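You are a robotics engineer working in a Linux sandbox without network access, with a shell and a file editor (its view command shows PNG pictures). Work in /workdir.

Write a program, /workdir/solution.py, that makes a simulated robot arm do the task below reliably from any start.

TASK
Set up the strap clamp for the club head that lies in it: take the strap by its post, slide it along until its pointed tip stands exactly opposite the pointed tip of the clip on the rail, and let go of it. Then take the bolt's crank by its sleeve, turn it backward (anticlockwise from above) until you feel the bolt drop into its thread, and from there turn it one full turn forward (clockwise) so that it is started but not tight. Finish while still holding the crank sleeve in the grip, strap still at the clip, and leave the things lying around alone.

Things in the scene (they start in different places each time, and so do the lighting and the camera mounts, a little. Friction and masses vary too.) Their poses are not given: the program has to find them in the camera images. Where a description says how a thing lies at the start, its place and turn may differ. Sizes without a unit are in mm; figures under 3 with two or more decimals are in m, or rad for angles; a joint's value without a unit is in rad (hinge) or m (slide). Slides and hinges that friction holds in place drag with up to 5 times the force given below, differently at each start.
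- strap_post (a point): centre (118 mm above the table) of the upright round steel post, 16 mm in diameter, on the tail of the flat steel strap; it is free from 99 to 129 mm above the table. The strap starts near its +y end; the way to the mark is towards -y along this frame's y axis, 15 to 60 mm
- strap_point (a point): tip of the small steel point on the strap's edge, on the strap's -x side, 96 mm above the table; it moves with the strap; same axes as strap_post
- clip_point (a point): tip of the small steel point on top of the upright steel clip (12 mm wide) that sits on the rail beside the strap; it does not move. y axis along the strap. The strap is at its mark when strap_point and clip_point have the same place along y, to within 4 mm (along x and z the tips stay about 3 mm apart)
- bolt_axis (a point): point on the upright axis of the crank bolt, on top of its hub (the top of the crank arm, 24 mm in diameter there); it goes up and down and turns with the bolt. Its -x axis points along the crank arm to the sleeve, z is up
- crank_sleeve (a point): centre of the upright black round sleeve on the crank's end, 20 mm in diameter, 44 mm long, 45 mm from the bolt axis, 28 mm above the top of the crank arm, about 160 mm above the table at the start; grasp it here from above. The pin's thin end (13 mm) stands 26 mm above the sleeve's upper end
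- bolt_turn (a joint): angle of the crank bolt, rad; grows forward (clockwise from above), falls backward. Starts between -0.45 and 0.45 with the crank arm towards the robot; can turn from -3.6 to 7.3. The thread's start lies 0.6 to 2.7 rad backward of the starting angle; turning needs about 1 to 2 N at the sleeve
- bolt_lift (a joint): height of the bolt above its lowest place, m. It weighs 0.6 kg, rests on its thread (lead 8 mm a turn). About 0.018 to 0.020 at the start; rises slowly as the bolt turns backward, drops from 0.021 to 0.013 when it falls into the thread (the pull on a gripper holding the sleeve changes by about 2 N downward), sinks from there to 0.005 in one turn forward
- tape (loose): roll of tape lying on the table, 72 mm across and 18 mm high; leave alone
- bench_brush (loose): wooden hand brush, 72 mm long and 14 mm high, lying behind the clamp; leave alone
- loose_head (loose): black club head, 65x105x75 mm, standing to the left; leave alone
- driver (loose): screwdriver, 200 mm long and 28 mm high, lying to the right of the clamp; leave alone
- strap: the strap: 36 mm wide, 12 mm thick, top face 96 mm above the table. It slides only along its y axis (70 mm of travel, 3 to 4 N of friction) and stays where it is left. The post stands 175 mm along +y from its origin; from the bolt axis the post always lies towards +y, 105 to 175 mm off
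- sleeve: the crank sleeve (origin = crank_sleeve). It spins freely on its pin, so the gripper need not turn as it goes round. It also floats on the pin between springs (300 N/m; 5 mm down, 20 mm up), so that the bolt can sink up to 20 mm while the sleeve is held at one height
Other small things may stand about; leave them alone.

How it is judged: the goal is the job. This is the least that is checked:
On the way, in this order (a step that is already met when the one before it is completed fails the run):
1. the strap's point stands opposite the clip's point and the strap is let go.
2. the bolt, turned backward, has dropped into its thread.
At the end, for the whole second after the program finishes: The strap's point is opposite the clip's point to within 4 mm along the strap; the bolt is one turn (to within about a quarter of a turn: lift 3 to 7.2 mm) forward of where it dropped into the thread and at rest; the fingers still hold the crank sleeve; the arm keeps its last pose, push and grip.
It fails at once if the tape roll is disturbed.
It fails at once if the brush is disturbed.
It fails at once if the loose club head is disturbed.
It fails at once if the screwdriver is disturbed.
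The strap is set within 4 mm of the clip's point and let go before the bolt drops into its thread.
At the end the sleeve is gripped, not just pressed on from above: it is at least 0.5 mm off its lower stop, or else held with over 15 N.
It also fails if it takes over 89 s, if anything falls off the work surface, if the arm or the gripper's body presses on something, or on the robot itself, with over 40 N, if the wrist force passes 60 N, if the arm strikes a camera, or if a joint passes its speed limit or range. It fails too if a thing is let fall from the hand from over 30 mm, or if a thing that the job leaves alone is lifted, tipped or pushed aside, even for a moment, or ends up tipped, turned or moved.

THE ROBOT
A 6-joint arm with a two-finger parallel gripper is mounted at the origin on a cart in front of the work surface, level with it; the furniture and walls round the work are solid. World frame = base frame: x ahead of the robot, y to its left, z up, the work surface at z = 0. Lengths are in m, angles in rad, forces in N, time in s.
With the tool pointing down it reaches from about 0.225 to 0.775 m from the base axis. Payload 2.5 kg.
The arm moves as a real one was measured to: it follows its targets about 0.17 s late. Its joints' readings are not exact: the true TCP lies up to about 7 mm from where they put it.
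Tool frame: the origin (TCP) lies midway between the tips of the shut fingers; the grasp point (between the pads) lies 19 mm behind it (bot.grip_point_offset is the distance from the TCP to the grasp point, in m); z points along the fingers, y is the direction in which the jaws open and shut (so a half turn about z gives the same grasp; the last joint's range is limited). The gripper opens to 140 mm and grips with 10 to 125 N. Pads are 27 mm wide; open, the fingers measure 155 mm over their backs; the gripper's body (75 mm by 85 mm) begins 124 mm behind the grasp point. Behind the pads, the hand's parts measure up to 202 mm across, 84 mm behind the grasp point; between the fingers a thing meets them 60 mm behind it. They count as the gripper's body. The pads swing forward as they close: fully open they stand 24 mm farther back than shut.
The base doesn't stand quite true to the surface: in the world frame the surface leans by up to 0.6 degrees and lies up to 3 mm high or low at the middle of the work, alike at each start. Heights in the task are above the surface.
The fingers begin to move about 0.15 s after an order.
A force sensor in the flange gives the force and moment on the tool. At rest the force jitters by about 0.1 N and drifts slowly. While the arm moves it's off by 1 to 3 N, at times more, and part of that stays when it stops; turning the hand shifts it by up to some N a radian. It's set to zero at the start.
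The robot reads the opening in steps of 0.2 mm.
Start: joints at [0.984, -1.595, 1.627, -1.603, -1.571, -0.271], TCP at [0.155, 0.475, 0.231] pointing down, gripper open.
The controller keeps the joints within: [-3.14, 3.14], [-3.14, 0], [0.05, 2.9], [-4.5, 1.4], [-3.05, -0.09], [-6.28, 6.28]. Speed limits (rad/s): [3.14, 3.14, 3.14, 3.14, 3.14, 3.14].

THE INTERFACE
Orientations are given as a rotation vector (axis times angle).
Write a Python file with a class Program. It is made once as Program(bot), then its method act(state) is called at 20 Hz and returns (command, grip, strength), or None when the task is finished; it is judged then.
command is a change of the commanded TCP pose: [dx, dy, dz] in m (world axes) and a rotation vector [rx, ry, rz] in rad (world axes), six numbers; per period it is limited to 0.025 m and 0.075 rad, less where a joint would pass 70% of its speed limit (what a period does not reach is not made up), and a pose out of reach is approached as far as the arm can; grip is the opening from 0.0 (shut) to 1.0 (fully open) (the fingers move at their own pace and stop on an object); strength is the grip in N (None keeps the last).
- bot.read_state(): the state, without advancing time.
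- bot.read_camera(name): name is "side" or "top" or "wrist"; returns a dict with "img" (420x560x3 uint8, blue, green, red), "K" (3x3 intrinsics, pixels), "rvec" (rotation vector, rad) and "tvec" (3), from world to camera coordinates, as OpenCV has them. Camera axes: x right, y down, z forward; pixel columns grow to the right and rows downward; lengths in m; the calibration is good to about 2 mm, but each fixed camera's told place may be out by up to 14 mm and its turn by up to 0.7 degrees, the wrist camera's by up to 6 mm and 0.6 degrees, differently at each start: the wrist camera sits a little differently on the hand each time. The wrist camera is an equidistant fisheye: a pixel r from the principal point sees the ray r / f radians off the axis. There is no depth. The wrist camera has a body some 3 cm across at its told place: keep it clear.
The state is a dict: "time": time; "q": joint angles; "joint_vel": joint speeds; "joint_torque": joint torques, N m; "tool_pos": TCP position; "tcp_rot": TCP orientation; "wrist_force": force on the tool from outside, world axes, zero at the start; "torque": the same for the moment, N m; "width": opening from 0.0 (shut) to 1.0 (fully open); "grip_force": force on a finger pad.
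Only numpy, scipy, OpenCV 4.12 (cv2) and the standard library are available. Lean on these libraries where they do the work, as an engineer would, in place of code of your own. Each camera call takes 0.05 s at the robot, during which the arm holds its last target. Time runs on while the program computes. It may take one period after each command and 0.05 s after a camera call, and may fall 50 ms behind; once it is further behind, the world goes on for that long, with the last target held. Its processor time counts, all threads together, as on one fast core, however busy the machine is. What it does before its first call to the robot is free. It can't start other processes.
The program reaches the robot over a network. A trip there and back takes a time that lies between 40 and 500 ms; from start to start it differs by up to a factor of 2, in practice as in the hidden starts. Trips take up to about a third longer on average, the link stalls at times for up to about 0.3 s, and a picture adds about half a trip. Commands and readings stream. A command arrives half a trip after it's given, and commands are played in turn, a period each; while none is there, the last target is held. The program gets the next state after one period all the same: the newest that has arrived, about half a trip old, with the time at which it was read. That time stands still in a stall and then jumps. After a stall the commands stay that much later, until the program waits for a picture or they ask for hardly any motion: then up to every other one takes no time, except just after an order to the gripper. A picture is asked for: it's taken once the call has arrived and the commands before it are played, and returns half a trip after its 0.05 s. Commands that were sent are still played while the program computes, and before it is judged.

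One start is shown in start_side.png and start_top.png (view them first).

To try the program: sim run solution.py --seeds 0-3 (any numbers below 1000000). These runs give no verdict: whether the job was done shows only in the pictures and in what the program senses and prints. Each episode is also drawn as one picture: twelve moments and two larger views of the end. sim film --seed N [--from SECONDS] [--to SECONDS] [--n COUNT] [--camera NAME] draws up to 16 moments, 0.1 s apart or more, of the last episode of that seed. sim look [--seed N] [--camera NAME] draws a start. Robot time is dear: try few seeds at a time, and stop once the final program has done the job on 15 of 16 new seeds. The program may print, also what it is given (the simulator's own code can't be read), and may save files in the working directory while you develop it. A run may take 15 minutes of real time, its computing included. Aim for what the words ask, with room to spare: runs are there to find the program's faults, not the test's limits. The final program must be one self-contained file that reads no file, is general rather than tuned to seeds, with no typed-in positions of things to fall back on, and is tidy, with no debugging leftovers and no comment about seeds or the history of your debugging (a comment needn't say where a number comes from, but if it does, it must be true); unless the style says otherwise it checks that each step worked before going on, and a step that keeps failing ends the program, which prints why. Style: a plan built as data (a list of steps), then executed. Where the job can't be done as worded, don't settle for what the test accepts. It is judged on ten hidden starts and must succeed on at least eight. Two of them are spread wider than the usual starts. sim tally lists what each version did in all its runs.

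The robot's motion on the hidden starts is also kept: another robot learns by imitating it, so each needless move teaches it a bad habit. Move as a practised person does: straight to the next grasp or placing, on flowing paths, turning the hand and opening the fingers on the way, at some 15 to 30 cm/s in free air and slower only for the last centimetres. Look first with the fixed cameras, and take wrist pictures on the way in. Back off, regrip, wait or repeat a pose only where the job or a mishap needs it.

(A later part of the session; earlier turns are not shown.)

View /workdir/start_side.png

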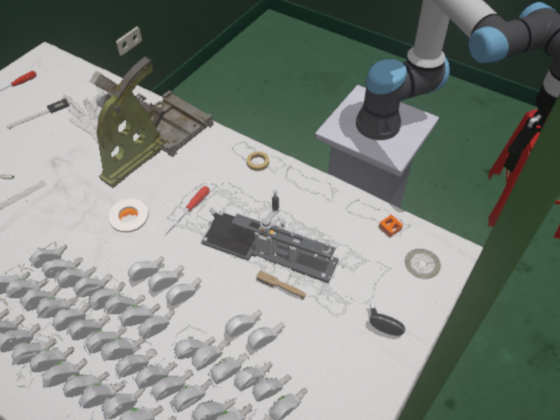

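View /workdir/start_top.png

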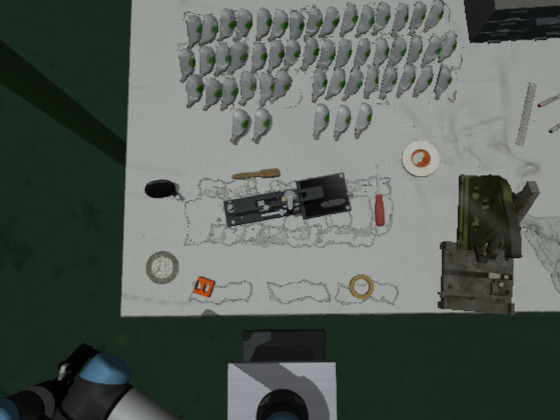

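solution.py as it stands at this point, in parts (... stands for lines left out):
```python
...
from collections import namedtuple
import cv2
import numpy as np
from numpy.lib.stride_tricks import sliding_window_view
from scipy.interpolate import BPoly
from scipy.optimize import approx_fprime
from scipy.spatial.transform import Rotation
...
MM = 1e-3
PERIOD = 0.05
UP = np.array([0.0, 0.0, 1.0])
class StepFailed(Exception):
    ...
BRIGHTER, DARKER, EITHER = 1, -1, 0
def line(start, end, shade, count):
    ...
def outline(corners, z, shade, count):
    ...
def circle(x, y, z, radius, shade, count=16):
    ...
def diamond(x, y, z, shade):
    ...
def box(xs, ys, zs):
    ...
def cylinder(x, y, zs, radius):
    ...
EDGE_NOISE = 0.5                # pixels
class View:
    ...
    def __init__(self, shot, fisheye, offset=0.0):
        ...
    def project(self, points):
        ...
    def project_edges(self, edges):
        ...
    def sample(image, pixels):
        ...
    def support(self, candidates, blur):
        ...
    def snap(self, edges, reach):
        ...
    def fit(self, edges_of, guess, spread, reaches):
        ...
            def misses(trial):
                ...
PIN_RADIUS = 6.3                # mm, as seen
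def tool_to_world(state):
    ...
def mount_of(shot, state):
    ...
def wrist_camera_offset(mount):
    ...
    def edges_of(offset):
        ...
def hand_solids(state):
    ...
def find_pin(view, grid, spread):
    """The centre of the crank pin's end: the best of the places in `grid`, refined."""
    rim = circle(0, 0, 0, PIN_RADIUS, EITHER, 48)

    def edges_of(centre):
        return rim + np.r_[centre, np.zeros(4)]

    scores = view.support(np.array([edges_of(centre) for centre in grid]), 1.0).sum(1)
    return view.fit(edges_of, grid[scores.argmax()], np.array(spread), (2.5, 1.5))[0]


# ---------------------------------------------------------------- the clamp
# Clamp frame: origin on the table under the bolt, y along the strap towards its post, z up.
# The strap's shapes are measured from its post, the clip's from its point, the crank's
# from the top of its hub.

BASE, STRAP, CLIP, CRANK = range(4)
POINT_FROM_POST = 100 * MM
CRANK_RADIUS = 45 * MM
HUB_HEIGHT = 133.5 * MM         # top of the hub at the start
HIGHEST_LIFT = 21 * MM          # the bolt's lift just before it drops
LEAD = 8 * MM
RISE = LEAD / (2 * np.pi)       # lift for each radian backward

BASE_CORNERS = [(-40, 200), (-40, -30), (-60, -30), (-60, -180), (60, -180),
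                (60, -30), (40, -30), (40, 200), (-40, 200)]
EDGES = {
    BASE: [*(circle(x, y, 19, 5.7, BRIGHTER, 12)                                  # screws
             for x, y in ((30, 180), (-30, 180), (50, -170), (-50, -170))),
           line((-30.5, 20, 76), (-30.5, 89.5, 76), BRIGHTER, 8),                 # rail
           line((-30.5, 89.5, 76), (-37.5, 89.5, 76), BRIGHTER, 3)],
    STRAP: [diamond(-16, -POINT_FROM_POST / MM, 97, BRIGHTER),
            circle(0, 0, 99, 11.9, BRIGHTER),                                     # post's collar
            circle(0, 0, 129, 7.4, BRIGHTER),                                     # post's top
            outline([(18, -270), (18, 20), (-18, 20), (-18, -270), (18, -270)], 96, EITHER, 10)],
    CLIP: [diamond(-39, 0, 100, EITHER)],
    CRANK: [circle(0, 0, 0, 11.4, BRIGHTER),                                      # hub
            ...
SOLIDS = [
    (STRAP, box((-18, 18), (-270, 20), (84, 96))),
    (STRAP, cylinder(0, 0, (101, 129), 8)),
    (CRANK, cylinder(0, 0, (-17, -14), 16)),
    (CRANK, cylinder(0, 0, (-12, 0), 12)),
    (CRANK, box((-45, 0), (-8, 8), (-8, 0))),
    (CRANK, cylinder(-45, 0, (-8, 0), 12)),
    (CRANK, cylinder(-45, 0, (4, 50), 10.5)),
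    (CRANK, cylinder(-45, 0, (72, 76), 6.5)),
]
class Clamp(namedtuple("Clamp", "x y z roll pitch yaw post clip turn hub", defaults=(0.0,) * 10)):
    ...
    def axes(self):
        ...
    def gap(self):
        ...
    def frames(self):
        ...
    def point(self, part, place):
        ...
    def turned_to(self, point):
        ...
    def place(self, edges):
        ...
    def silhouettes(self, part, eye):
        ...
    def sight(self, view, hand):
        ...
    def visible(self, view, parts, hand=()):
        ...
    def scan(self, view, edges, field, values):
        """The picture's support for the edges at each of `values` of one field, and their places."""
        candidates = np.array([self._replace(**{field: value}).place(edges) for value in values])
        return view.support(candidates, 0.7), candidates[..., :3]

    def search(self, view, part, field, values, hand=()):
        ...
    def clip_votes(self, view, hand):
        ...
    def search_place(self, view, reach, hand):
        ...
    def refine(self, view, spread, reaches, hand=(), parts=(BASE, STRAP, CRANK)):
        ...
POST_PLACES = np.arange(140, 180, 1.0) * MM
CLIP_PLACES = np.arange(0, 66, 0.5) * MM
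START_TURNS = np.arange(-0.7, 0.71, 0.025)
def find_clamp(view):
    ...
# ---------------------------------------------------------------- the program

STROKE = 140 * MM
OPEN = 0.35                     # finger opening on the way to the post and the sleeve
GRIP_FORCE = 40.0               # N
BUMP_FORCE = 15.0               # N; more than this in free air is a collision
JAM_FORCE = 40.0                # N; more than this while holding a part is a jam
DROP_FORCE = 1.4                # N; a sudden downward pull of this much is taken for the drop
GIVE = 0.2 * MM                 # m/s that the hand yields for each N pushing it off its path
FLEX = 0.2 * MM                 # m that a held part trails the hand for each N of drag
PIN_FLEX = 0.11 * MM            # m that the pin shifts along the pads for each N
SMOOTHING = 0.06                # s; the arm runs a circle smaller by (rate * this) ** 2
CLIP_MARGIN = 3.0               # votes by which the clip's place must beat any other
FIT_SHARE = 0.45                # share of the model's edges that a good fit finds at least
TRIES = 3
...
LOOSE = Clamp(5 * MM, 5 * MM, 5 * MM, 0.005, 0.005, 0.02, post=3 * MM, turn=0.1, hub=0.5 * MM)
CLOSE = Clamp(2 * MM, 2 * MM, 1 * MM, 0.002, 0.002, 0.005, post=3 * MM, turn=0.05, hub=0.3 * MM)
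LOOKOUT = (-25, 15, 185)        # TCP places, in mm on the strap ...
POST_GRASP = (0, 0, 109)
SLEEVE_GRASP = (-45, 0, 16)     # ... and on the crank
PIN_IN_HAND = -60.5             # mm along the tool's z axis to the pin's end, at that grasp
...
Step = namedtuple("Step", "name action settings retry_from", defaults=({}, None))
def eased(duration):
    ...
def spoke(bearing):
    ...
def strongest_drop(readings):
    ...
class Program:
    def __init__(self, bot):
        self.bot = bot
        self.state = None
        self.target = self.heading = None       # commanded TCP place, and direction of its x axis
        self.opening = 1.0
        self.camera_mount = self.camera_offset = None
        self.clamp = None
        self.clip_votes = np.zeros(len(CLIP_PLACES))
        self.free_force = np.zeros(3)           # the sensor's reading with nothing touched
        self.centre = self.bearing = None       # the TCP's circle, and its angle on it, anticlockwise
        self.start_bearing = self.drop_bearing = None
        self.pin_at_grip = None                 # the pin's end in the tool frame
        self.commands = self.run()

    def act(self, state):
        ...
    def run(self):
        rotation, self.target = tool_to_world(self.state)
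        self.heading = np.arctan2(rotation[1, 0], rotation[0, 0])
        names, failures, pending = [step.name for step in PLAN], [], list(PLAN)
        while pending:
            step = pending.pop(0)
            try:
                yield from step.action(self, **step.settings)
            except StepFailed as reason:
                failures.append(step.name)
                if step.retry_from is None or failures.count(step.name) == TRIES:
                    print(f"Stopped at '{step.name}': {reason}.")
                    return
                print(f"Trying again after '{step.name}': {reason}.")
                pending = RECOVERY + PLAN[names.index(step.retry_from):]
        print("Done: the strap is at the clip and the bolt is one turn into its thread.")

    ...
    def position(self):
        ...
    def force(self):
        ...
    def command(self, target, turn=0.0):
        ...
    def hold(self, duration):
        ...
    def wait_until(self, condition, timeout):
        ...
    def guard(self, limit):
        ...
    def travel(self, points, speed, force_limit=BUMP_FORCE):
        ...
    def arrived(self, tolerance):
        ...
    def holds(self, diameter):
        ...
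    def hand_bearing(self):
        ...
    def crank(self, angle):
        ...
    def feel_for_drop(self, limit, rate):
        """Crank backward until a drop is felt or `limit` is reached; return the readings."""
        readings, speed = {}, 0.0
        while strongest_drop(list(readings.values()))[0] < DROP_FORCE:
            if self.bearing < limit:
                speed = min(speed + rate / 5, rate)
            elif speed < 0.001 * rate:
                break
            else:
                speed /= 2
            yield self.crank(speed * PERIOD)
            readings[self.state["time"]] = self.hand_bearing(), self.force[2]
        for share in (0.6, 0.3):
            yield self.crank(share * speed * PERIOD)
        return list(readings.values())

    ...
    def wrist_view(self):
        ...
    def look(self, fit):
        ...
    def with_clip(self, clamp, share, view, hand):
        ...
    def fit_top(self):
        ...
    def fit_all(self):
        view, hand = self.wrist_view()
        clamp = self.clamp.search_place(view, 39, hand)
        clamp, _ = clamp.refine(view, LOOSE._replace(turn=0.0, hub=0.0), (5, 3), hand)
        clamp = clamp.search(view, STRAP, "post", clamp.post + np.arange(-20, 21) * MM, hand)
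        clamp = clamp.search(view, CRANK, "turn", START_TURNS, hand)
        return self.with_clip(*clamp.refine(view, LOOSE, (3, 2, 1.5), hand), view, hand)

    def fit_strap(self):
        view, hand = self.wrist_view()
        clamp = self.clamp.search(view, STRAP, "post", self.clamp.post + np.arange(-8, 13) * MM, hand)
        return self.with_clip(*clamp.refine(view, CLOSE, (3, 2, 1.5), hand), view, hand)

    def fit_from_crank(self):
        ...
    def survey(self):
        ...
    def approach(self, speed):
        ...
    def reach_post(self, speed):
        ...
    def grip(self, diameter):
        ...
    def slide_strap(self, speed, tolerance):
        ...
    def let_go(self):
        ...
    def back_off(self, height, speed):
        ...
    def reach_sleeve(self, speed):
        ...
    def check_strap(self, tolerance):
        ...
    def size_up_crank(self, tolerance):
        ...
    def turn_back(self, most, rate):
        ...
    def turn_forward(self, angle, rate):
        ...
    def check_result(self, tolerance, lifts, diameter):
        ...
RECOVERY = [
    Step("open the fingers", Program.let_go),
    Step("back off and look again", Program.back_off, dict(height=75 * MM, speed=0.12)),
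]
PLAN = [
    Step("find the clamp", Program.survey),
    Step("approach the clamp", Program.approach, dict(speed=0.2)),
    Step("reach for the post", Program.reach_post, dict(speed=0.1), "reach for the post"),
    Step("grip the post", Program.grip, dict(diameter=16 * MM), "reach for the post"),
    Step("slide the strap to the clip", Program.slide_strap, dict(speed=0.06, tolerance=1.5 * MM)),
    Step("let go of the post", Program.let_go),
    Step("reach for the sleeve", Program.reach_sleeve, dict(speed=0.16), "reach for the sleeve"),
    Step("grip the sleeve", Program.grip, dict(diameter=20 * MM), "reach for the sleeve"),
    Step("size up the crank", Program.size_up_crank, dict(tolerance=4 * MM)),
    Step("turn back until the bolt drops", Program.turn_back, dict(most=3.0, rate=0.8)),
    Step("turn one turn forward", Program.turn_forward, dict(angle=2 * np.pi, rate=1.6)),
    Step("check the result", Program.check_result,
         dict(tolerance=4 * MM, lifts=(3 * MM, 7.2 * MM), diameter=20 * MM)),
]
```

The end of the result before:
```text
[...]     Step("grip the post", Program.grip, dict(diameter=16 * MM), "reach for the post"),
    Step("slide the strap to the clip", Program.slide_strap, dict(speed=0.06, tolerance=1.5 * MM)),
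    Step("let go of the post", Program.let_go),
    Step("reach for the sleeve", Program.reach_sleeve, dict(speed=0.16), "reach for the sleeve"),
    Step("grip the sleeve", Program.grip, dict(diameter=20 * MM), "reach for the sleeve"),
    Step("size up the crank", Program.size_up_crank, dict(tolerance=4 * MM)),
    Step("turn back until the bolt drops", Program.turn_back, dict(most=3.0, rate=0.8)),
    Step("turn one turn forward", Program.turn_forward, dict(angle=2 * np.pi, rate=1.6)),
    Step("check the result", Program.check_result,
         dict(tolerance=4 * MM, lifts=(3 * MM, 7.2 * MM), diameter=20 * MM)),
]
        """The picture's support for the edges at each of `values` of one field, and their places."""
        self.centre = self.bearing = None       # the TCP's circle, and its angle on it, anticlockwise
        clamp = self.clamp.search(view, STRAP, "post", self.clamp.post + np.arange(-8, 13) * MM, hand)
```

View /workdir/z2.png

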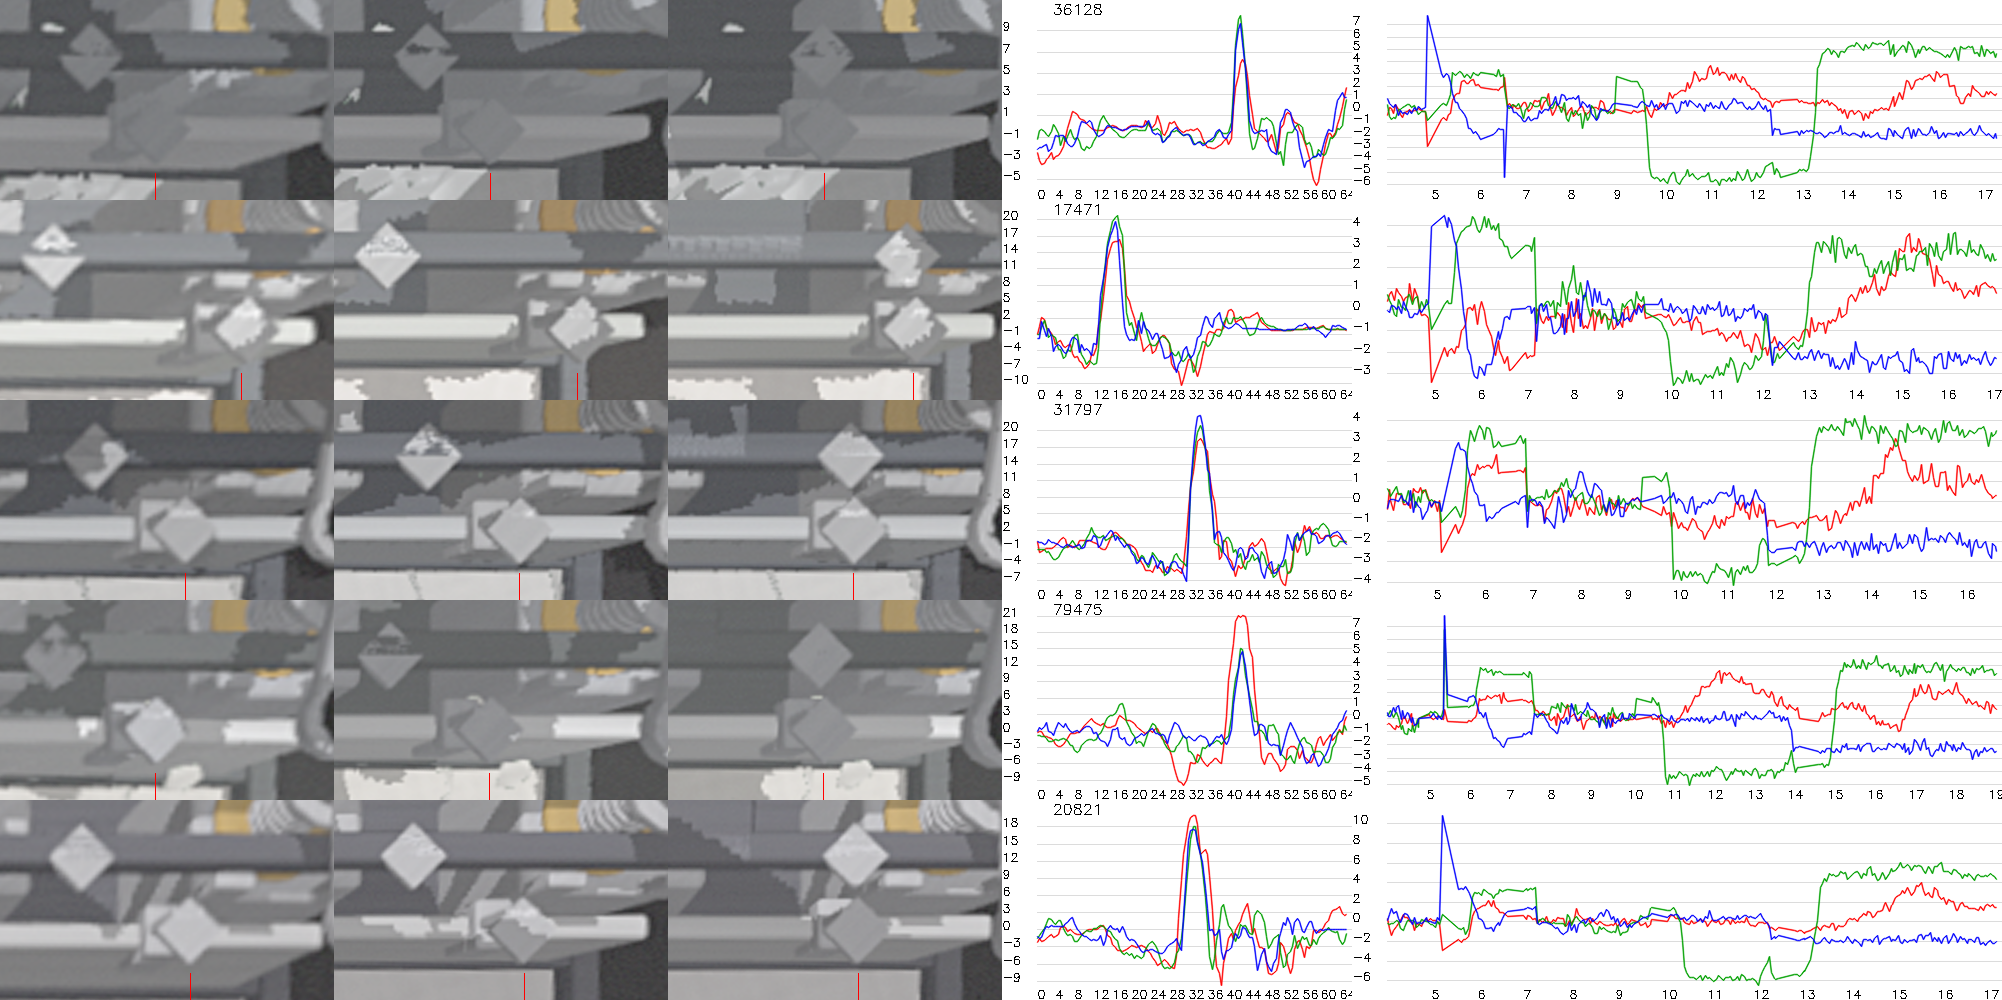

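```bash
cd /workdir; cat > t3.py <<'E'
from solution import *
import solution,pickle,glob
np.set_printoptions(precision=1,suppress=True,linewidth=200)
Ls=[pickle.load(open(f,'rb')) for f in sorted(glob.glob('data/r*.pkl'))]
def ev(edges):
    EDGES[CLIP]=edges;m=[];d=[]
    for L in Ls:
        S=[s for s in L['shots'] if s['name']=='wrist' and 'clamp' in s];true=S[-1]['clamp'][7]
        v=sum(Clamp(*s['clamp']).clip_votes(View(s,True,s['off']),hand_solids(s['st'])) for s in S[:2]);near=abs(CLIP_PLACES-true)<.003
        m.append(v[near].max()-v[~near].max());d.append((CLIP_PLACES[near][v[near].argmax()]-true)*1e3)
    return np.array(m),np.array(d)
D=diamond(-39,0,100,0);print(*ev([D]))
for z in (77,78,79,80,81,82):
    e=line((-28,6,z),(-40,6,z),0,7);print(z,ev([D,e])[0],ev([e])[1])
for L in Ls:
    if L['log'][-1]['drop'] is None: continue
    r=list({e['time']:(e['bearing'],e['wrist_force'][2]) for e in L['log'] if e['step'] and 'turn' in e['step']}.values())
    if len(r)<20: continue
    f=np.array(r)[:,1];w=sliding_window_view(np.pad(f,(6,0),'reflect'),20);s=np.median(w[:,:12],1)-np.median(w[:,-4:],1);k=s.argmax()
    print('step %.2f noise before %.2f'%(s.max(),s[:k-10].max()))
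E
python3 t3.py
```

View /workdir/pics/part_0_1.png

```text
[31.8 23.9 35.7 35.6 10.2 51.1 27.3 35.2 34.7 18.  28. ] [0.5 0.  0.  0.  0.  0.  0.5 0.  0.5 0.5 0. ]
77 [27.4 34.  37.3 40.9 21.  55.  28.  43.2 48.6 24.4 28.2] [-2.5 -1.  -2.5 -1.5 -0.5 -2.5 -2.  -2.5 -1.5 -0.5 -2. ]
78 [30.2 34.4 40.3 42.3 21.4 58.1 30.9 43.3 48.  25.5 31.9] [-2.5 -0.5 -2.  -1.5  0.  -2.  -1.5 -2.  -0.5  0.  -1.5]
79 [34.3 34.8 41.6 45.4 21.4 60.4 34.2 44.2 45.6 26.6 35.7] [-2.  -0.5 -1.5 -1.   0.  -1.5 -1.  -1.5 -1.  -1.5 -1. ]
80 [37.2 33.9 44.1 47.8 20.1 64.6 38.4 43.1 43.3 23.6 38.5] [-1.5  0.  -1.  -0.5  0.5 -1.  -0.5 -1.  -0.5 -1.  -1. ]
81 [40.6 32.3 46.5 48.7 19.7 62.8 39.5 44.7 41.2 22.6 38.7] [-0.5  0.5 -0.5  0.   1.  -0.5 -0.5 -0.5  0.  -0.5 -0.5]
82 [39.4 29.3 45.3 44.9 19.9 61.8 39.7 46.6 39.5 22.3 38.3] [0.  1.  0.  0.5 1.  0.  0.  0.  0.5 0.5 0.5]
step 2.19 noise before 0.41
step 2.30 noise before 0.44
step 2.64 noise before 0.49
step 2.14 noise before 0.37
step 2.35 noise before 0.43
step 2.62 noise before 0.51
```

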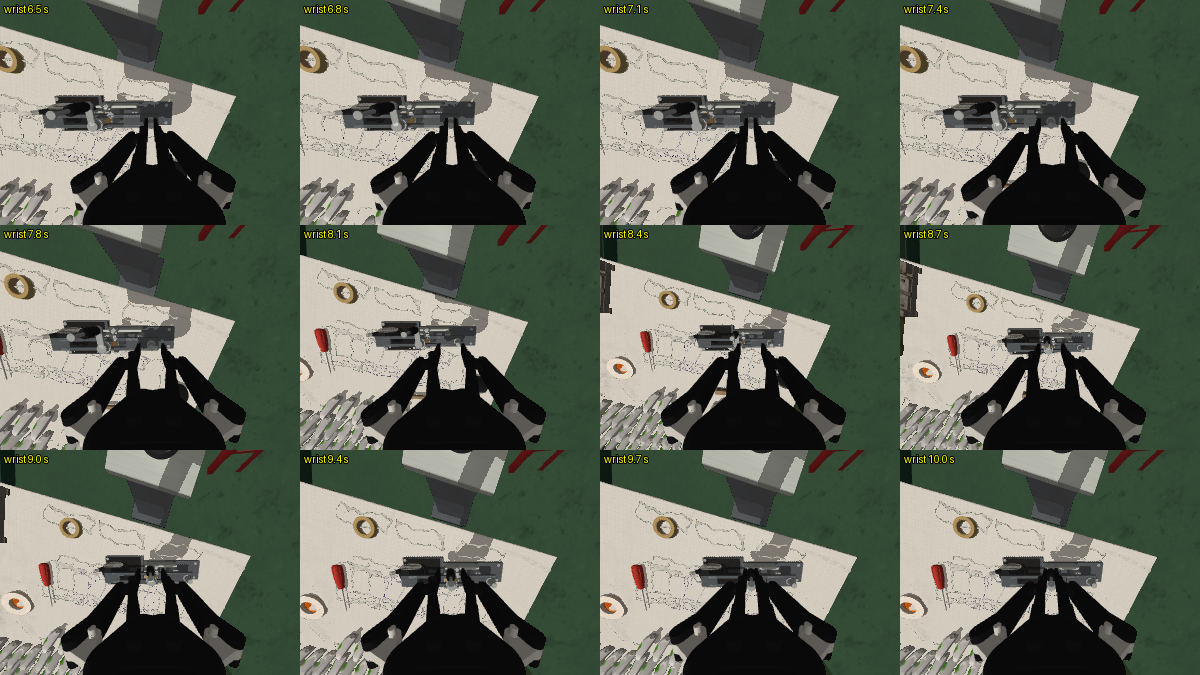

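```bash
cd /workdir; python3 - <<'E'
s=open('solution.py').read()
def rep(a,b):
    global s
    assert s.count(a)==1,a
    s=s.replace(a,b)
rep("    CLIP: [diamond(-39, 0, 100, EITHER)],\n","    CLIP: [diamond(-39, 0, 100, EITHER),\n           line((-28, 6, 81), (-40, 6, 81), EITHER, 7)],                          # saddle\n")
rep("DROP_FORCE = 1.4 ","DROP_FORCE = 1.3 ")
rep('        print("Done: the strap is at the clip and the bolt is one turn into its thread.")\n','')
rep("The picture's support for the edges at each of `values` of one field, and their places.","The support for the edges at each of `values` of one field, and their places.")
rep("# the TCP's circle, and its angle on it, anticlockwise","# the TCP's circle, and its anticlockwise angle")
rep('''        clamp = self.clamp.search(view, STRAP, "post", self.clamp.post + np.arange(-8, 13) * MM, hand)
''','''        places = self.clamp.post + np.arange(-8, 13) * MM
        clamp = self.clamp.search(view, STRAP, "post", places, hand)
''')
rep("search_place(view, 39, hand)","search_place(view, 42, hand)")
rep('''            else:
                speed /= 2
''','''            else:
                speed /= 2                      # keep feeling while the arm catches up
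''')
rep('''"""Crank backward until a drop is felt or''','''"""Crank backward until a drop is felt or''')
open('solution.py','w').write(s)
E
sed -n '1,/^# -* the program/p' solution.py; sim run solution.py --seeds 100-105
```

```text
"""Set the strap of a strap clamp at its clip, then start the crank bolt in its thread.

The clamp is found by fitting an edge model of it to the top picture and then to
wrist pictures. The job itself is the list PLAN at the end of this file.
"""
from collections import namedtuple

import cv2
import numpy as np
from numpy.lib.stride_tricks import sliding_window_view
from scipy.interpolate import BPoly
from scipy.optimize import approx_fprime
from scipy.spatial.transform import Rotation

cv2.setNumThreads(1)

MM = 1e-3
PERIOD = 0.05
UP = np.array([0.0, 0.0, 1.0])


class StepFailed(Exception):
    """A step of the plan did not work, and trying again did not or would not help."""


# ---------------------------------------------------------------- shapes
# Shapes are written in mm. An edge is a table with one row per sample: place (3, in m),
# tangent (3), and the shade on its left seen from above compared with that on its right.

BRIGHTER, DARKER, EITHER = 1, -1, 0


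def line(start, end, shade, count):
    start, way = np.asarray(start, float), np.subtract(end, start)
    places = start + np.linspace(0, 1, count + 2)[1:-1, None] * way
    tangents = np.tile(way / np.linalg.norm(way), (count, 1))
    return np.c_[places * MM, tangents, np.full(count, shade)]


def outline(corners, z, shade, count):
    return np.vstack([line((*a, z), (*b, z), shade, count) for a, b in zip(corners, corners[1:])])


def circle(x, y, z, radius, shade, count=16):
    t = np.linspace(0, 2 * np.pi, count, endpoint=False)
    places = np.c_[x + radius * np.cos(t), y + radius * np.sin(t), np.full(count, z)]
    return np.c_[places * MM, -np.sin(t), np.cos(t), np.zeros(count), np.full(count, shade)]


def diamond(x, y, z, shade):
    return outline([(x + 10, y), (x, y + 10), (x - 10, y), (x, y - 10), (x + 10, y)], z, shade, 8)


def box(xs, ys, zs):
    return np.array([(x, y, z) for x in xs for y in ys for z in zs]) * MM


def cylinder(x, y, zs, radius):
    return np.vstack([circle(x, y, z, radius, EITHER, 12)[:, :3] for z in zs])


# ---------------------------------------------------------------- pictures

EDGE_NOISE = 0.5                # pixels


class View:
    """A picture with its calibration; `offset` moves the camera along its own axes."""

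    def __init__(self, shot, fisheye, offset=0.0):
        self.image = shot["img"].astype(np.float32)
        self.grey = cv2.cvtColor(self.image, cv2.COLOR_BGR2GRAY)
        self.K = np.asarray(shot["K"], float)
        self.rotation = Rotation.from_rotvec(np.ravel(shot["rvec"])).as_matrix()
        self.shift = np.ravel(shot["tvec"]) - offset
        self.eye = -self.shift @ self.rotation
        self.fisheye = fisheye

    def project(self, points):
        x, y, z = np.moveaxis(points @ self.rotation.T + self.shift, -1, 0)
        off_axis = np.maximum(np.hypot(x, y), 1e-9)
        scale = np.arctan2(off_axis, z) / off_axis if self.fisheye else 1 / z
        return np.stack([self.K[0, 0] * x * scale + self.K[0, 2],
                         self.K[1, 1] * y * scale + self.K[1, 2]], -1)

    def project_edges(self, edges):
        """Pixels of the samples, and unit normals towards their left."""
        pixels = self.project(edges[..., :3])
        along = self.project(edges[..., :3] + 0.1 * MM * edges[..., 3:6]) - pixels
        along /= np.linalg.norm(along, axis=-1, keepdims=True)
        return pixels, along[..., ::-1] * (1, -1)

    @staticmethod
    def sample(image, pixels):
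        return cv2.remap(image, pixels.astype(np.float32), None, cv2.INTER_LINEAR)

    def support(self, candidates, blur):
        """How well the picture shows each sample of each candidate set of edges, -1 to 1.

        The measure saturates, so that a faint edge in shadow counts much like a lit one.
        """
        pixels, normals = self.project_edges(candidates)
        smooth = cv2.GaussianBlur(self.image, (0, 0), blur)
        gx, gy = (self.sample(cv2.Sobel(smooth, -1, *order, scale=1 / 8), pixels)
                  for order in ((1, 0), (0, 1)))
        nx, ny = np.split(normals.astype(np.float32), 2, axis=-1)
        across, along = gx * nx + gy * ny, gx * ny - gy * nx
        agree, differ = (np.einsum("ijk,ijk->ij", g, g) for g in (across, along))
        score = (agree - differ) / (agree + differ + 2.0 / blur ** 2)
        wrong_way = np.einsum("ijk->ij", across) * candidates[..., 6] < 0
        return np.where(wrong_way, 0.0, score * score * score)

    def snap(self, edges, reach):
        """For each sample, the best step in shade within `reach` pixels: place, normal, found."""
        pixels, normals = self.project_edges(edges)
        offsets = np.arange(-reach - 0.5, reach + 0.6, 0.25)
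        rays = pixels[:, None] + offsets[:, None] * normals[:, None]
        shades = cv2.remap(cv2.GaussianBlur(self.grey, (0, 0), 0.6), rays.astype(np.float32),
                           None, cv2.INTER_CUBIC, borderMode=cv2.BORDER_REPLICATE)
        steps, offsets = shades[:, 4:] - shades[:, :-4], offsets[3:-3]
        steps = np.where(edges[:, 6:] == EITHER, abs(steps), steps * edges[:, 6:])
        inner = steps[:, 1:-1]
        peak = (inner >= steps[:, :-2]) & (inner >= steps[:, 2:]) & (inner > 2.5)
        merit = np.sqrt(inner * peak) * np.exp(-(offsets / reach) ** 2)
        return pixels + offsets[merit.argmax(1), None] * normals, normals, peak.any(1)

    def fit(self, edges_of, guess, spread, reaches):
        """Adjust `guess` (trusted to `spread`; 0 holds it) until edges_of(it) meets the picture.

        Returns the result and the share of the samples that lie on an edge of the picture.
        """
        basis = np.diag(spread)[np.flatnonzero(spread)]
        change = np.zeros(len(basis))
        for reach in reaches:
            goals, normals, found = self.snap(edges_of(guess + change @ basis), reach)

            def misses(trial):
                pixels = self.project(edges_of(guess + trial @ basis)[:, :3])
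                return ((pixels - goals) * normals).sum(1)[found]

            miss, slopes = misses(change), approx_fprime(change, misses, 1e-4)
            slopes = slopes.reshape(len(miss), len(change))
            miss_at_guess = miss - slopes @ change
            for scale in np.geomspace(reach, 0.5, 8):      # reweighted, to ignore stray edges
                weighted = slopes.T / (1 + (miss / scale) ** 2) / EDGE_NOISE ** 2
                change = -np.linalg.solve(weighted @ slopes + np.eye(len(change)),
                                          weighted @ miss_at_guess)
                miss = miss_at_guess + slopes @ change
        return guess + change @ basis, np.sum(abs(misses(change)) < 0.6) / len(found)


# ---------------------------------------------------------------- the hand in the wrist picture

PIN_RADIUS = 6.3                # mm, as seen


def tool_to_world(state):
    return Rotation.from_rotvec(state["tcp_rot"]).as_matrix(), np.asarray(state["tool_pos"])


def mount_of(shot, state):
    """A wrist picture taken at rest, with its calibration carried over to the tool frame."""
    rotation, origin = tool_to_world(state)
    camera = Rotation.from_rotvec(np.ravel(shot["rvec"]))
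    return {**shot, "rvec": (camera * Rotation.from_matrix(rotation)).as_rotvec(),
            "tvec": camera.as_matrix() @ origin + np.ravel(shot["tvec"])}


def wrist_camera_offset(mount):
    """Where the wrist camera really sits, from how it sees the tips of the fully open fingers."""
    tips = []
    for side in (1, -1):
        corners = np.array([(-13.5, 70, -44), (-13.5, 70, -24), (13.5, 70, -24),
                            (13.5, 76.3, -24), (13.5, 76.3, -44)]) * (1, side, 1)
        tips += [line(a, b, side * BRIGHTER, 10) for a, b in zip(corners, corners[1:])]
    tips = np.vstack(tips)
    view = View(mount, fisheye=True)

    def edges_of(offset):
        return tips - np.r_[offset @ view.rotation, np.zeros(4)]

    grid = box(range(-10, 11, 2), range(-10, 11, 2), [0])
    scores = view.support(np.array([edges_of(offset) for offset in grid]), 1.5).mean(1)
    offset, share = view.fit(edges_of, grid[scores.argmax()], np.full(3, 5 * MM), (7, 4, 2))
    if share < 0.4:
        raise StepFailed("the wrist camera does not show the fingertips")
    return offset


def hand_solids(state):
    """Convex solids round the pads and their linkage, in the world."""
    half, tip = 70 * state["width"], -24 * state["width"] ** 2.5
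    solids = [box((-15, 15), (side * (half - 1), side * (half + 9)), (tip, tip - 70))
              for side in (1, -1)]
    solids += [np.vstack([box((-15, 15), (side * half, side * (half + 32)), [tip - 66]),
                          box((-20, 20), (side * half, side * (half + 55)), [-145])])
               for side in (1, -1)]
    solids.append(box((-38, 38), (-45, 45), (-143, -180)))
    rotation, origin = tool_to_world(state)
    return [solid @ rotation.T + origin for solid in solids]


def find_pin(view, grid, spread):
    """The centre of the crank pin's end: the best of the places in `grid`, refined."""
    rim = circle(0, 0, 0, PIN_RADIUS, EITHER, 48)

    def edges_of(centre):
        return rim + np.r_[centre, np.zeros(4)]

    scores = view.support(np.array([edges_of(centre) for centre in grid]), 1.0).sum(1)
    return view.fit(edges_of, grid[scores.argmax()], np.array(spread), (2.5, 1.5))[0]


# ---------------------------------------------------------------- the clamp
# Clamp frame: origin on the table under the bolt, y along the strap towards its post, z up.
# The strap's shapes are measured from its post, the clip's from its point, the crank's
# from the top of its hub.

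BASE, STRAP, CLIP, CRANK = range(4)
POINT_FROM_POST = 100 * MM
CRANK_RADIUS = 45 * MM
HUB_HEIGHT = 133.5 * MM         # top of the hub at the start
HIGHEST_LIFT = 21 * MM          # the bolt's lift just before it drops
LEAD = 8 * MM
RISE = LEAD / (2 * np.pi)       # lift for each radian backward

BASE_CORNERS = [(-40, 200), (-40, -30), (-60, -30), (-60, -180), (60, -180),
                (60, -30), (40, -30), (40, 200), (-40, 200)]
EDGES = {
    BASE: [*(circle(x, y, 19, 5.7, BRIGHTER, 12)                                  # screws
             for x, y in ((30, 180), (-30, 180), (50, -170), (-50, -170))),
           line((-30.5, 20, 76), (-30.5, 89.5, 76), BRIGHTER, 8),                 # rail
           line((-30.5, 89.5, 76), (-37.5, 89.5, 76), BRIGHTER, 3)],
    STRAP: [diamond(-16, -POINT_FROM_POST / MM, 97, BRIGHTER),
            circle(0, 0, 99, 11.9, BRIGHTER),                                     # post's collar
            circle(0, 0, 129, 7.4, BRIGHTER),                                     # post's top
            outline([(18, -270), (18, 20), (-18, 20), (-18, -270), (18, -270)], 96, EITHER, 10)],
    CLIP: [diamond(-39, 0, 100, EITHER),
           line((-28, 6, 81), (-40, 6, 81), EITHER, 7)],                          # saddle
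    CRANK: [circle(0, 0, 0, 11.4, BRIGHTER),                                      # hub
            circle(0, 0, -14, 16.2, BRIGHTER),                                    # flange
            line((-12, 7.5, 0), (-36, 7.5, 0), BRIGHTER, 6),                      # arm
            line((-36, -7.5, 0), (-12, -7.5, 0), BRIGHTER, 6),
            circle(-45, 0, 76.5, PIN_RADIUS, EITHER, 24)],                        # pin's end
}
SOLIDS = [
    (STRAP, box((-18, 18), (-270, 20), (84, 96))),
    (STRAP, cylinder(0, 0, (101, 129), 8)),
    (CRANK, cylinder(0, 0, (-17, -14), 16)),
    (CRANK, cylinder(0, 0, (-12, 0), 12)),
    (CRANK, box((-45, 0), (-8, 8), (-8, 0))),
    (CRANK, cylinder(-45, 0, (-8, 0), 12)),
    (CRANK, cylinder(-45, 0, (4, 50), 10.5)),
    (CRANK, cylinder(-45, 0, (72, 76), 6.5)),
]


class Clamp(namedtuple("Clamp", "x y z roll pitch yaw post clip turn hub", defaults=(0.0,) * 10)):
    """Pose of the clamp; y of its post and clip; the crank's angle and the height of its hub."""

    @property
    def axes(self):
        return Rotation.from_euler("xyz", [self.roll, self.pitch, self.yaw]).as_matrix()

    @property
    def gap(self):
        """How far the strap's point still has to go towards -y."""
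        return self.post - POINT_FROM_POST - self.clip

    def frames(self):
        """Rotation and origin of each part in the world."""
        axes, origin = self.axes, np.array(self[:3])
        cos, sin = np.cos(self.turn), np.sin(self.turn)
        clockwise = np.array([[cos, sin, 0], [-sin, cos, 0], [0, 0, 1]])
        return {BASE: (axes, origin),
                STRAP: (axes, origin + self.post * axes[:, 1]),
                CLIP: (axes, origin + self.clip * axes[:, 1]),
                CRANK: (axes @ clockwise, origin + self.hub * axes[:, 2])}

    def point(self, part, place):
        """World position of a place given in mm on a part."""
        rotation, origin = self.frames()[part]
        return origin + rotation @ place * MM

    def turned_to(self, point):
        """The clamp with its crank arm towards a point in the world."""
        x, y, _ = (point - np.array(self[:3])) @ self.axes
        return self._replace(turn=np.arctan2(y, -x))

    def place(self, edges):
        """Put edges, given by part, into the world as one table."""
        frames = self.frames()
        return np.vstack([np.hstack([rows[:, :3] @ frames[part][0].T + frames[part][1],
                                     rows[:, 3:6] @ frames[part][0].T, rows[:, 6:]])
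                          for part, rows in edges.items()])

    def silhouettes(self, part, eye):
        """The edges of a part that depend on where it is seen from."""
        rotation, origin = self.frames()[part]
        x, y, _ = (eye - origin) @ rotation / MM
        if part == BASE:
            for a, b in zip(BASE_CORNERS, BASE_CORNERS[1:]):
                flank_shows = (b[0] - a[0]) * (y - a[1]) < (b[1] - a[1]) * (x - a[0])
                count = 3 + int(np.hypot(*np.subtract(a, b)) / 15)
                yield outline([a, b], 0 if flank_shows else 15, DARKER, count)
        if part == CRANK:
            aside = 10 * np.array([-y, x + 45]) / np.hypot(x + 45, y)
            for side in (1, -1):
                flank = (-45, 0) + side * aside
                yield line((*flank, 12), (*flank, 48), side * DARKER, 8)

    def sight(self, view, hand):
        """A test of whether world points lie in the picture and behind nothing."""
        frames = self.frames()
        solids = [solid @ frames[part][0].T + frames[part][1] for part, solid in SOLIDS]
        covers = sorted(((solid[:, 2].min(), solid) for solid in solids), key=lambda c: c[0])
        cover_height = np.full(view.grey.shape, -1.0, np.float32)
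        for height, solid in covers + [(1.0, solid) for solid in hand]:
            hull = cv2.convexHull(view.project(solid).round().astype(np.int32))
            cv2.fillConvexPoly(cover_height, hull, height)
        return lambda points: points[..., 2] > cv2.remap(
            cover_height, view.project(points).astype(np.float32), None,
            cv2.INTER_NEAREST, borderValue=1.0)

    def visible(self, view, parts, hand=()):
        """The edges of `parts` that the picture can show, by part."""
        in_sight = self.sight(view, hand)
        edges = {part: np.vstack([*EDGES[part], *self.silhouettes(part, view.eye)])
                 for part in parts}
        return {part: rows[in_sight(self.place({part: rows})[None, :, :3])[0]]
                for part, rows in edges.items()}

    def scan(self, view, edges, field, values):
        """The support for the edges at each of `values` of one field, and their places."""
        candidates = np.array([self._replace(**{field: value}).place(edges) for value in values])
        return view.support(candidates, 0.7), candidates[..., :3]

    def search(self, view, part, field, values, hand=()):
        """The clamp with one field set to the best supported of `values`."""
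        edges = self.visible(view, [part], hand)
        if not len(edges[part]):
            return self
        support, _ = self.scan(view, edges, field, values)
        return self._replace(**{field: values[support.sum(1).argmax()]})

    def clip_votes(self, view, hand):
        """The picture's support for each of CLIP_PLACES."""
        support, places = self.scan(view, {CLIP: np.vstack(EDGES[CLIP])}, "clip", CLIP_PLACES)
        return (support * self.sight(view, hand)(places)).sum(1)

    def search_place(self, view, reach, hand):
        """The clamp moved over the table, by up to `reach` mm, to where the picture shows it."""
        steps = np.arange(-reach, reach + 1, 3)
        shifts = box(steps, steps, [0])
        edges = self.place(self.visible(view, [BASE, STRAP, CRANK], hand))
        candidates = edges + np.pad(shifts, ((0, 0), (0, 4)))[:, None]
        dx, dy, _ = shifts[view.support(candidates, 1.5).sum(1).argmax()]
        return self._replace(x=self.x + dx, y=self.y + dy)

    def refine(self, view, spread, reaches, hand=(), parts=(BASE, STRAP, CRANK)):
        """The clamp fitted to the picture, and the share of its edges that were found."""
        edges = self.visible(view, parts, hand)
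        values, share = view.fit(lambda trial: Clamp(*trial).place(edges),
                                 np.array(self), np.array(spread), reaches)
        return Clamp(*values), share


POST_PLACES = np.arange(140, 180, 1.0) * MM
CLIP_PLACES = np.arange(0, 66, 0.5) * MM
START_TURNS = np.arange(-0.7, 0.71, 0.025)


def find_clamp(view):
    """Find the dark T-shaped base in a plan view of the arm's reach, then fit the whole clamp."""
    cell, half = 5 * MM, 46
    xs, ys = np.arange(0.05, 1.0, cell), np.arange(-0.6, 0.6, cell)
    table = np.stack([*np.meshgrid(xs, ys), np.full((len(ys), len(xs)), 15 * MM)], -1)
    plan = view.sample(view.grey, view.project(table))
    matches = []
    for yaw in np.arange(-0.9, 0.91, 0.04):
        corners = np.array(BASE_CORNERS) @ Rotation.from_euler("z", yaw).as_matrix()[:2, :2].T
        base = np.zeros((2 * half + 1,) * 2, np.float32)
        cv2.fillPoly(base, [np.int32(16 * (corners * MM / cell + half))], 1.0, shift=4)
        rim = cv2.dilate(base, np.ones((7, 7), np.uint8)) - base
        contrast = cv2.matchTemplate(plan, rim / rim.sum() - base / base.sum(), cv2.TM_CCORR)
        _, score, _, (column, row) = cv2.minMaxLoc(contrast)
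        matches.append((score, xs[column + half], ys[row + half], yaw))
    _, x, y, yaw = max(matches)
    clamp = Clamp(x=x, y=y, yaw=yaw, post=POST_PLACES.mean(), hub=HUB_HEIGHT)
    clamp, _ = clamp.refine(view, Clamp(x=5 * MM, y=5 * MM, yaw=0.05), (3, 2))
    clamp = clamp.search(view, STRAP, "post", POST_PLACES).search(view, CRANK, "turn", START_TURNS)
    return clamp.refine(view, Clamp(x=3 * MM, y=3 * MM, yaw=0.02, post=2 * MM, turn=0.1), (1.5,))


# ---------------------------------------------------------------- the program
seed 100: ran (19.51 s, 0.09 s of it while the program computed)
  peaks (forces smoothed over 0.04 s; joint_speed as a share of its limit): {'wrist_N': 5.58, 'joint_speed': 0.48}
  printed:
    Done: the points are 0.3 mm apart along the strap and the bolt's lift is 6.0 mm.
seed 101: ran (19.17 s, 0.12 s of it while the program computed)
  peaks (forces smoothed over 0.04 s; joint_speed as a share of its limit): {'wrist_N': 6.21, 'joint_speed': 0.59}
  printed:
    Done: the points are 0.1 mm apart along the strap and the bolt's lift is 5.7 mm.
seed 102: ran (18.6 s, 0.09 s of it while the program computed)
  peaks (forces smoothed over 0.04 s; joint_speed as a share of its limit): {'wrist_N': 4.45, 'joint_speed': 0.53}
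  printed:
    Done: the points are 0.4 mm apart along the strap and the bolt's lift is 5.8 mm.
seed 103: ran (20.05 s, 0.11 s of it while the program computed)
  peaks (forces smoothed over 0.04 s; joint_speed as a share of its limit): {'wrist_N': 5.14, 'joint_speed': 0.6}
  printed:
    Done: the points are 1.0 mm apart along the strap and the bolt's lift is 6.4 mm.
seed 104: ran (17.8 s, 0.06 s of it while the program computed)
  peaks (forces smoothed over 0.04 s; joint_speed as a share of its limit): {'wrist_N': 5.02, 'joint_speed': 0.57}
  printed:
    Done: the points are 0.2 mm apart along the strap and the bolt's lift is 5.6 mm.
seed 105: ran (18.83 s, 0.07 s of it while the program computed)
  peaks (forces smoothed over 0.04 s; joint_speed as a share of its limit): {'wrist_N': 4.78, 'joint_speed': 0.57}
  printed:
    Done: the points are 0.3 mm apart along the strap and the bolt's lift is 6.1 mm.
seed 100 drawn, picture: /workdir/pics/film_30_100.png
seed 101 drawn, picture: /workdir/pics/film_30_101.png
seed 102 drawn, picture: /workdir/pics/film_30_102.png
seed 103 drawn, picture: /workdir/pics/film_30_103.png
seed 104 drawn, picture: /workdir/pics/film_30_104.png
seed 105 drawn, picture: /workdir/pics/film_30_105.png
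6 run
```

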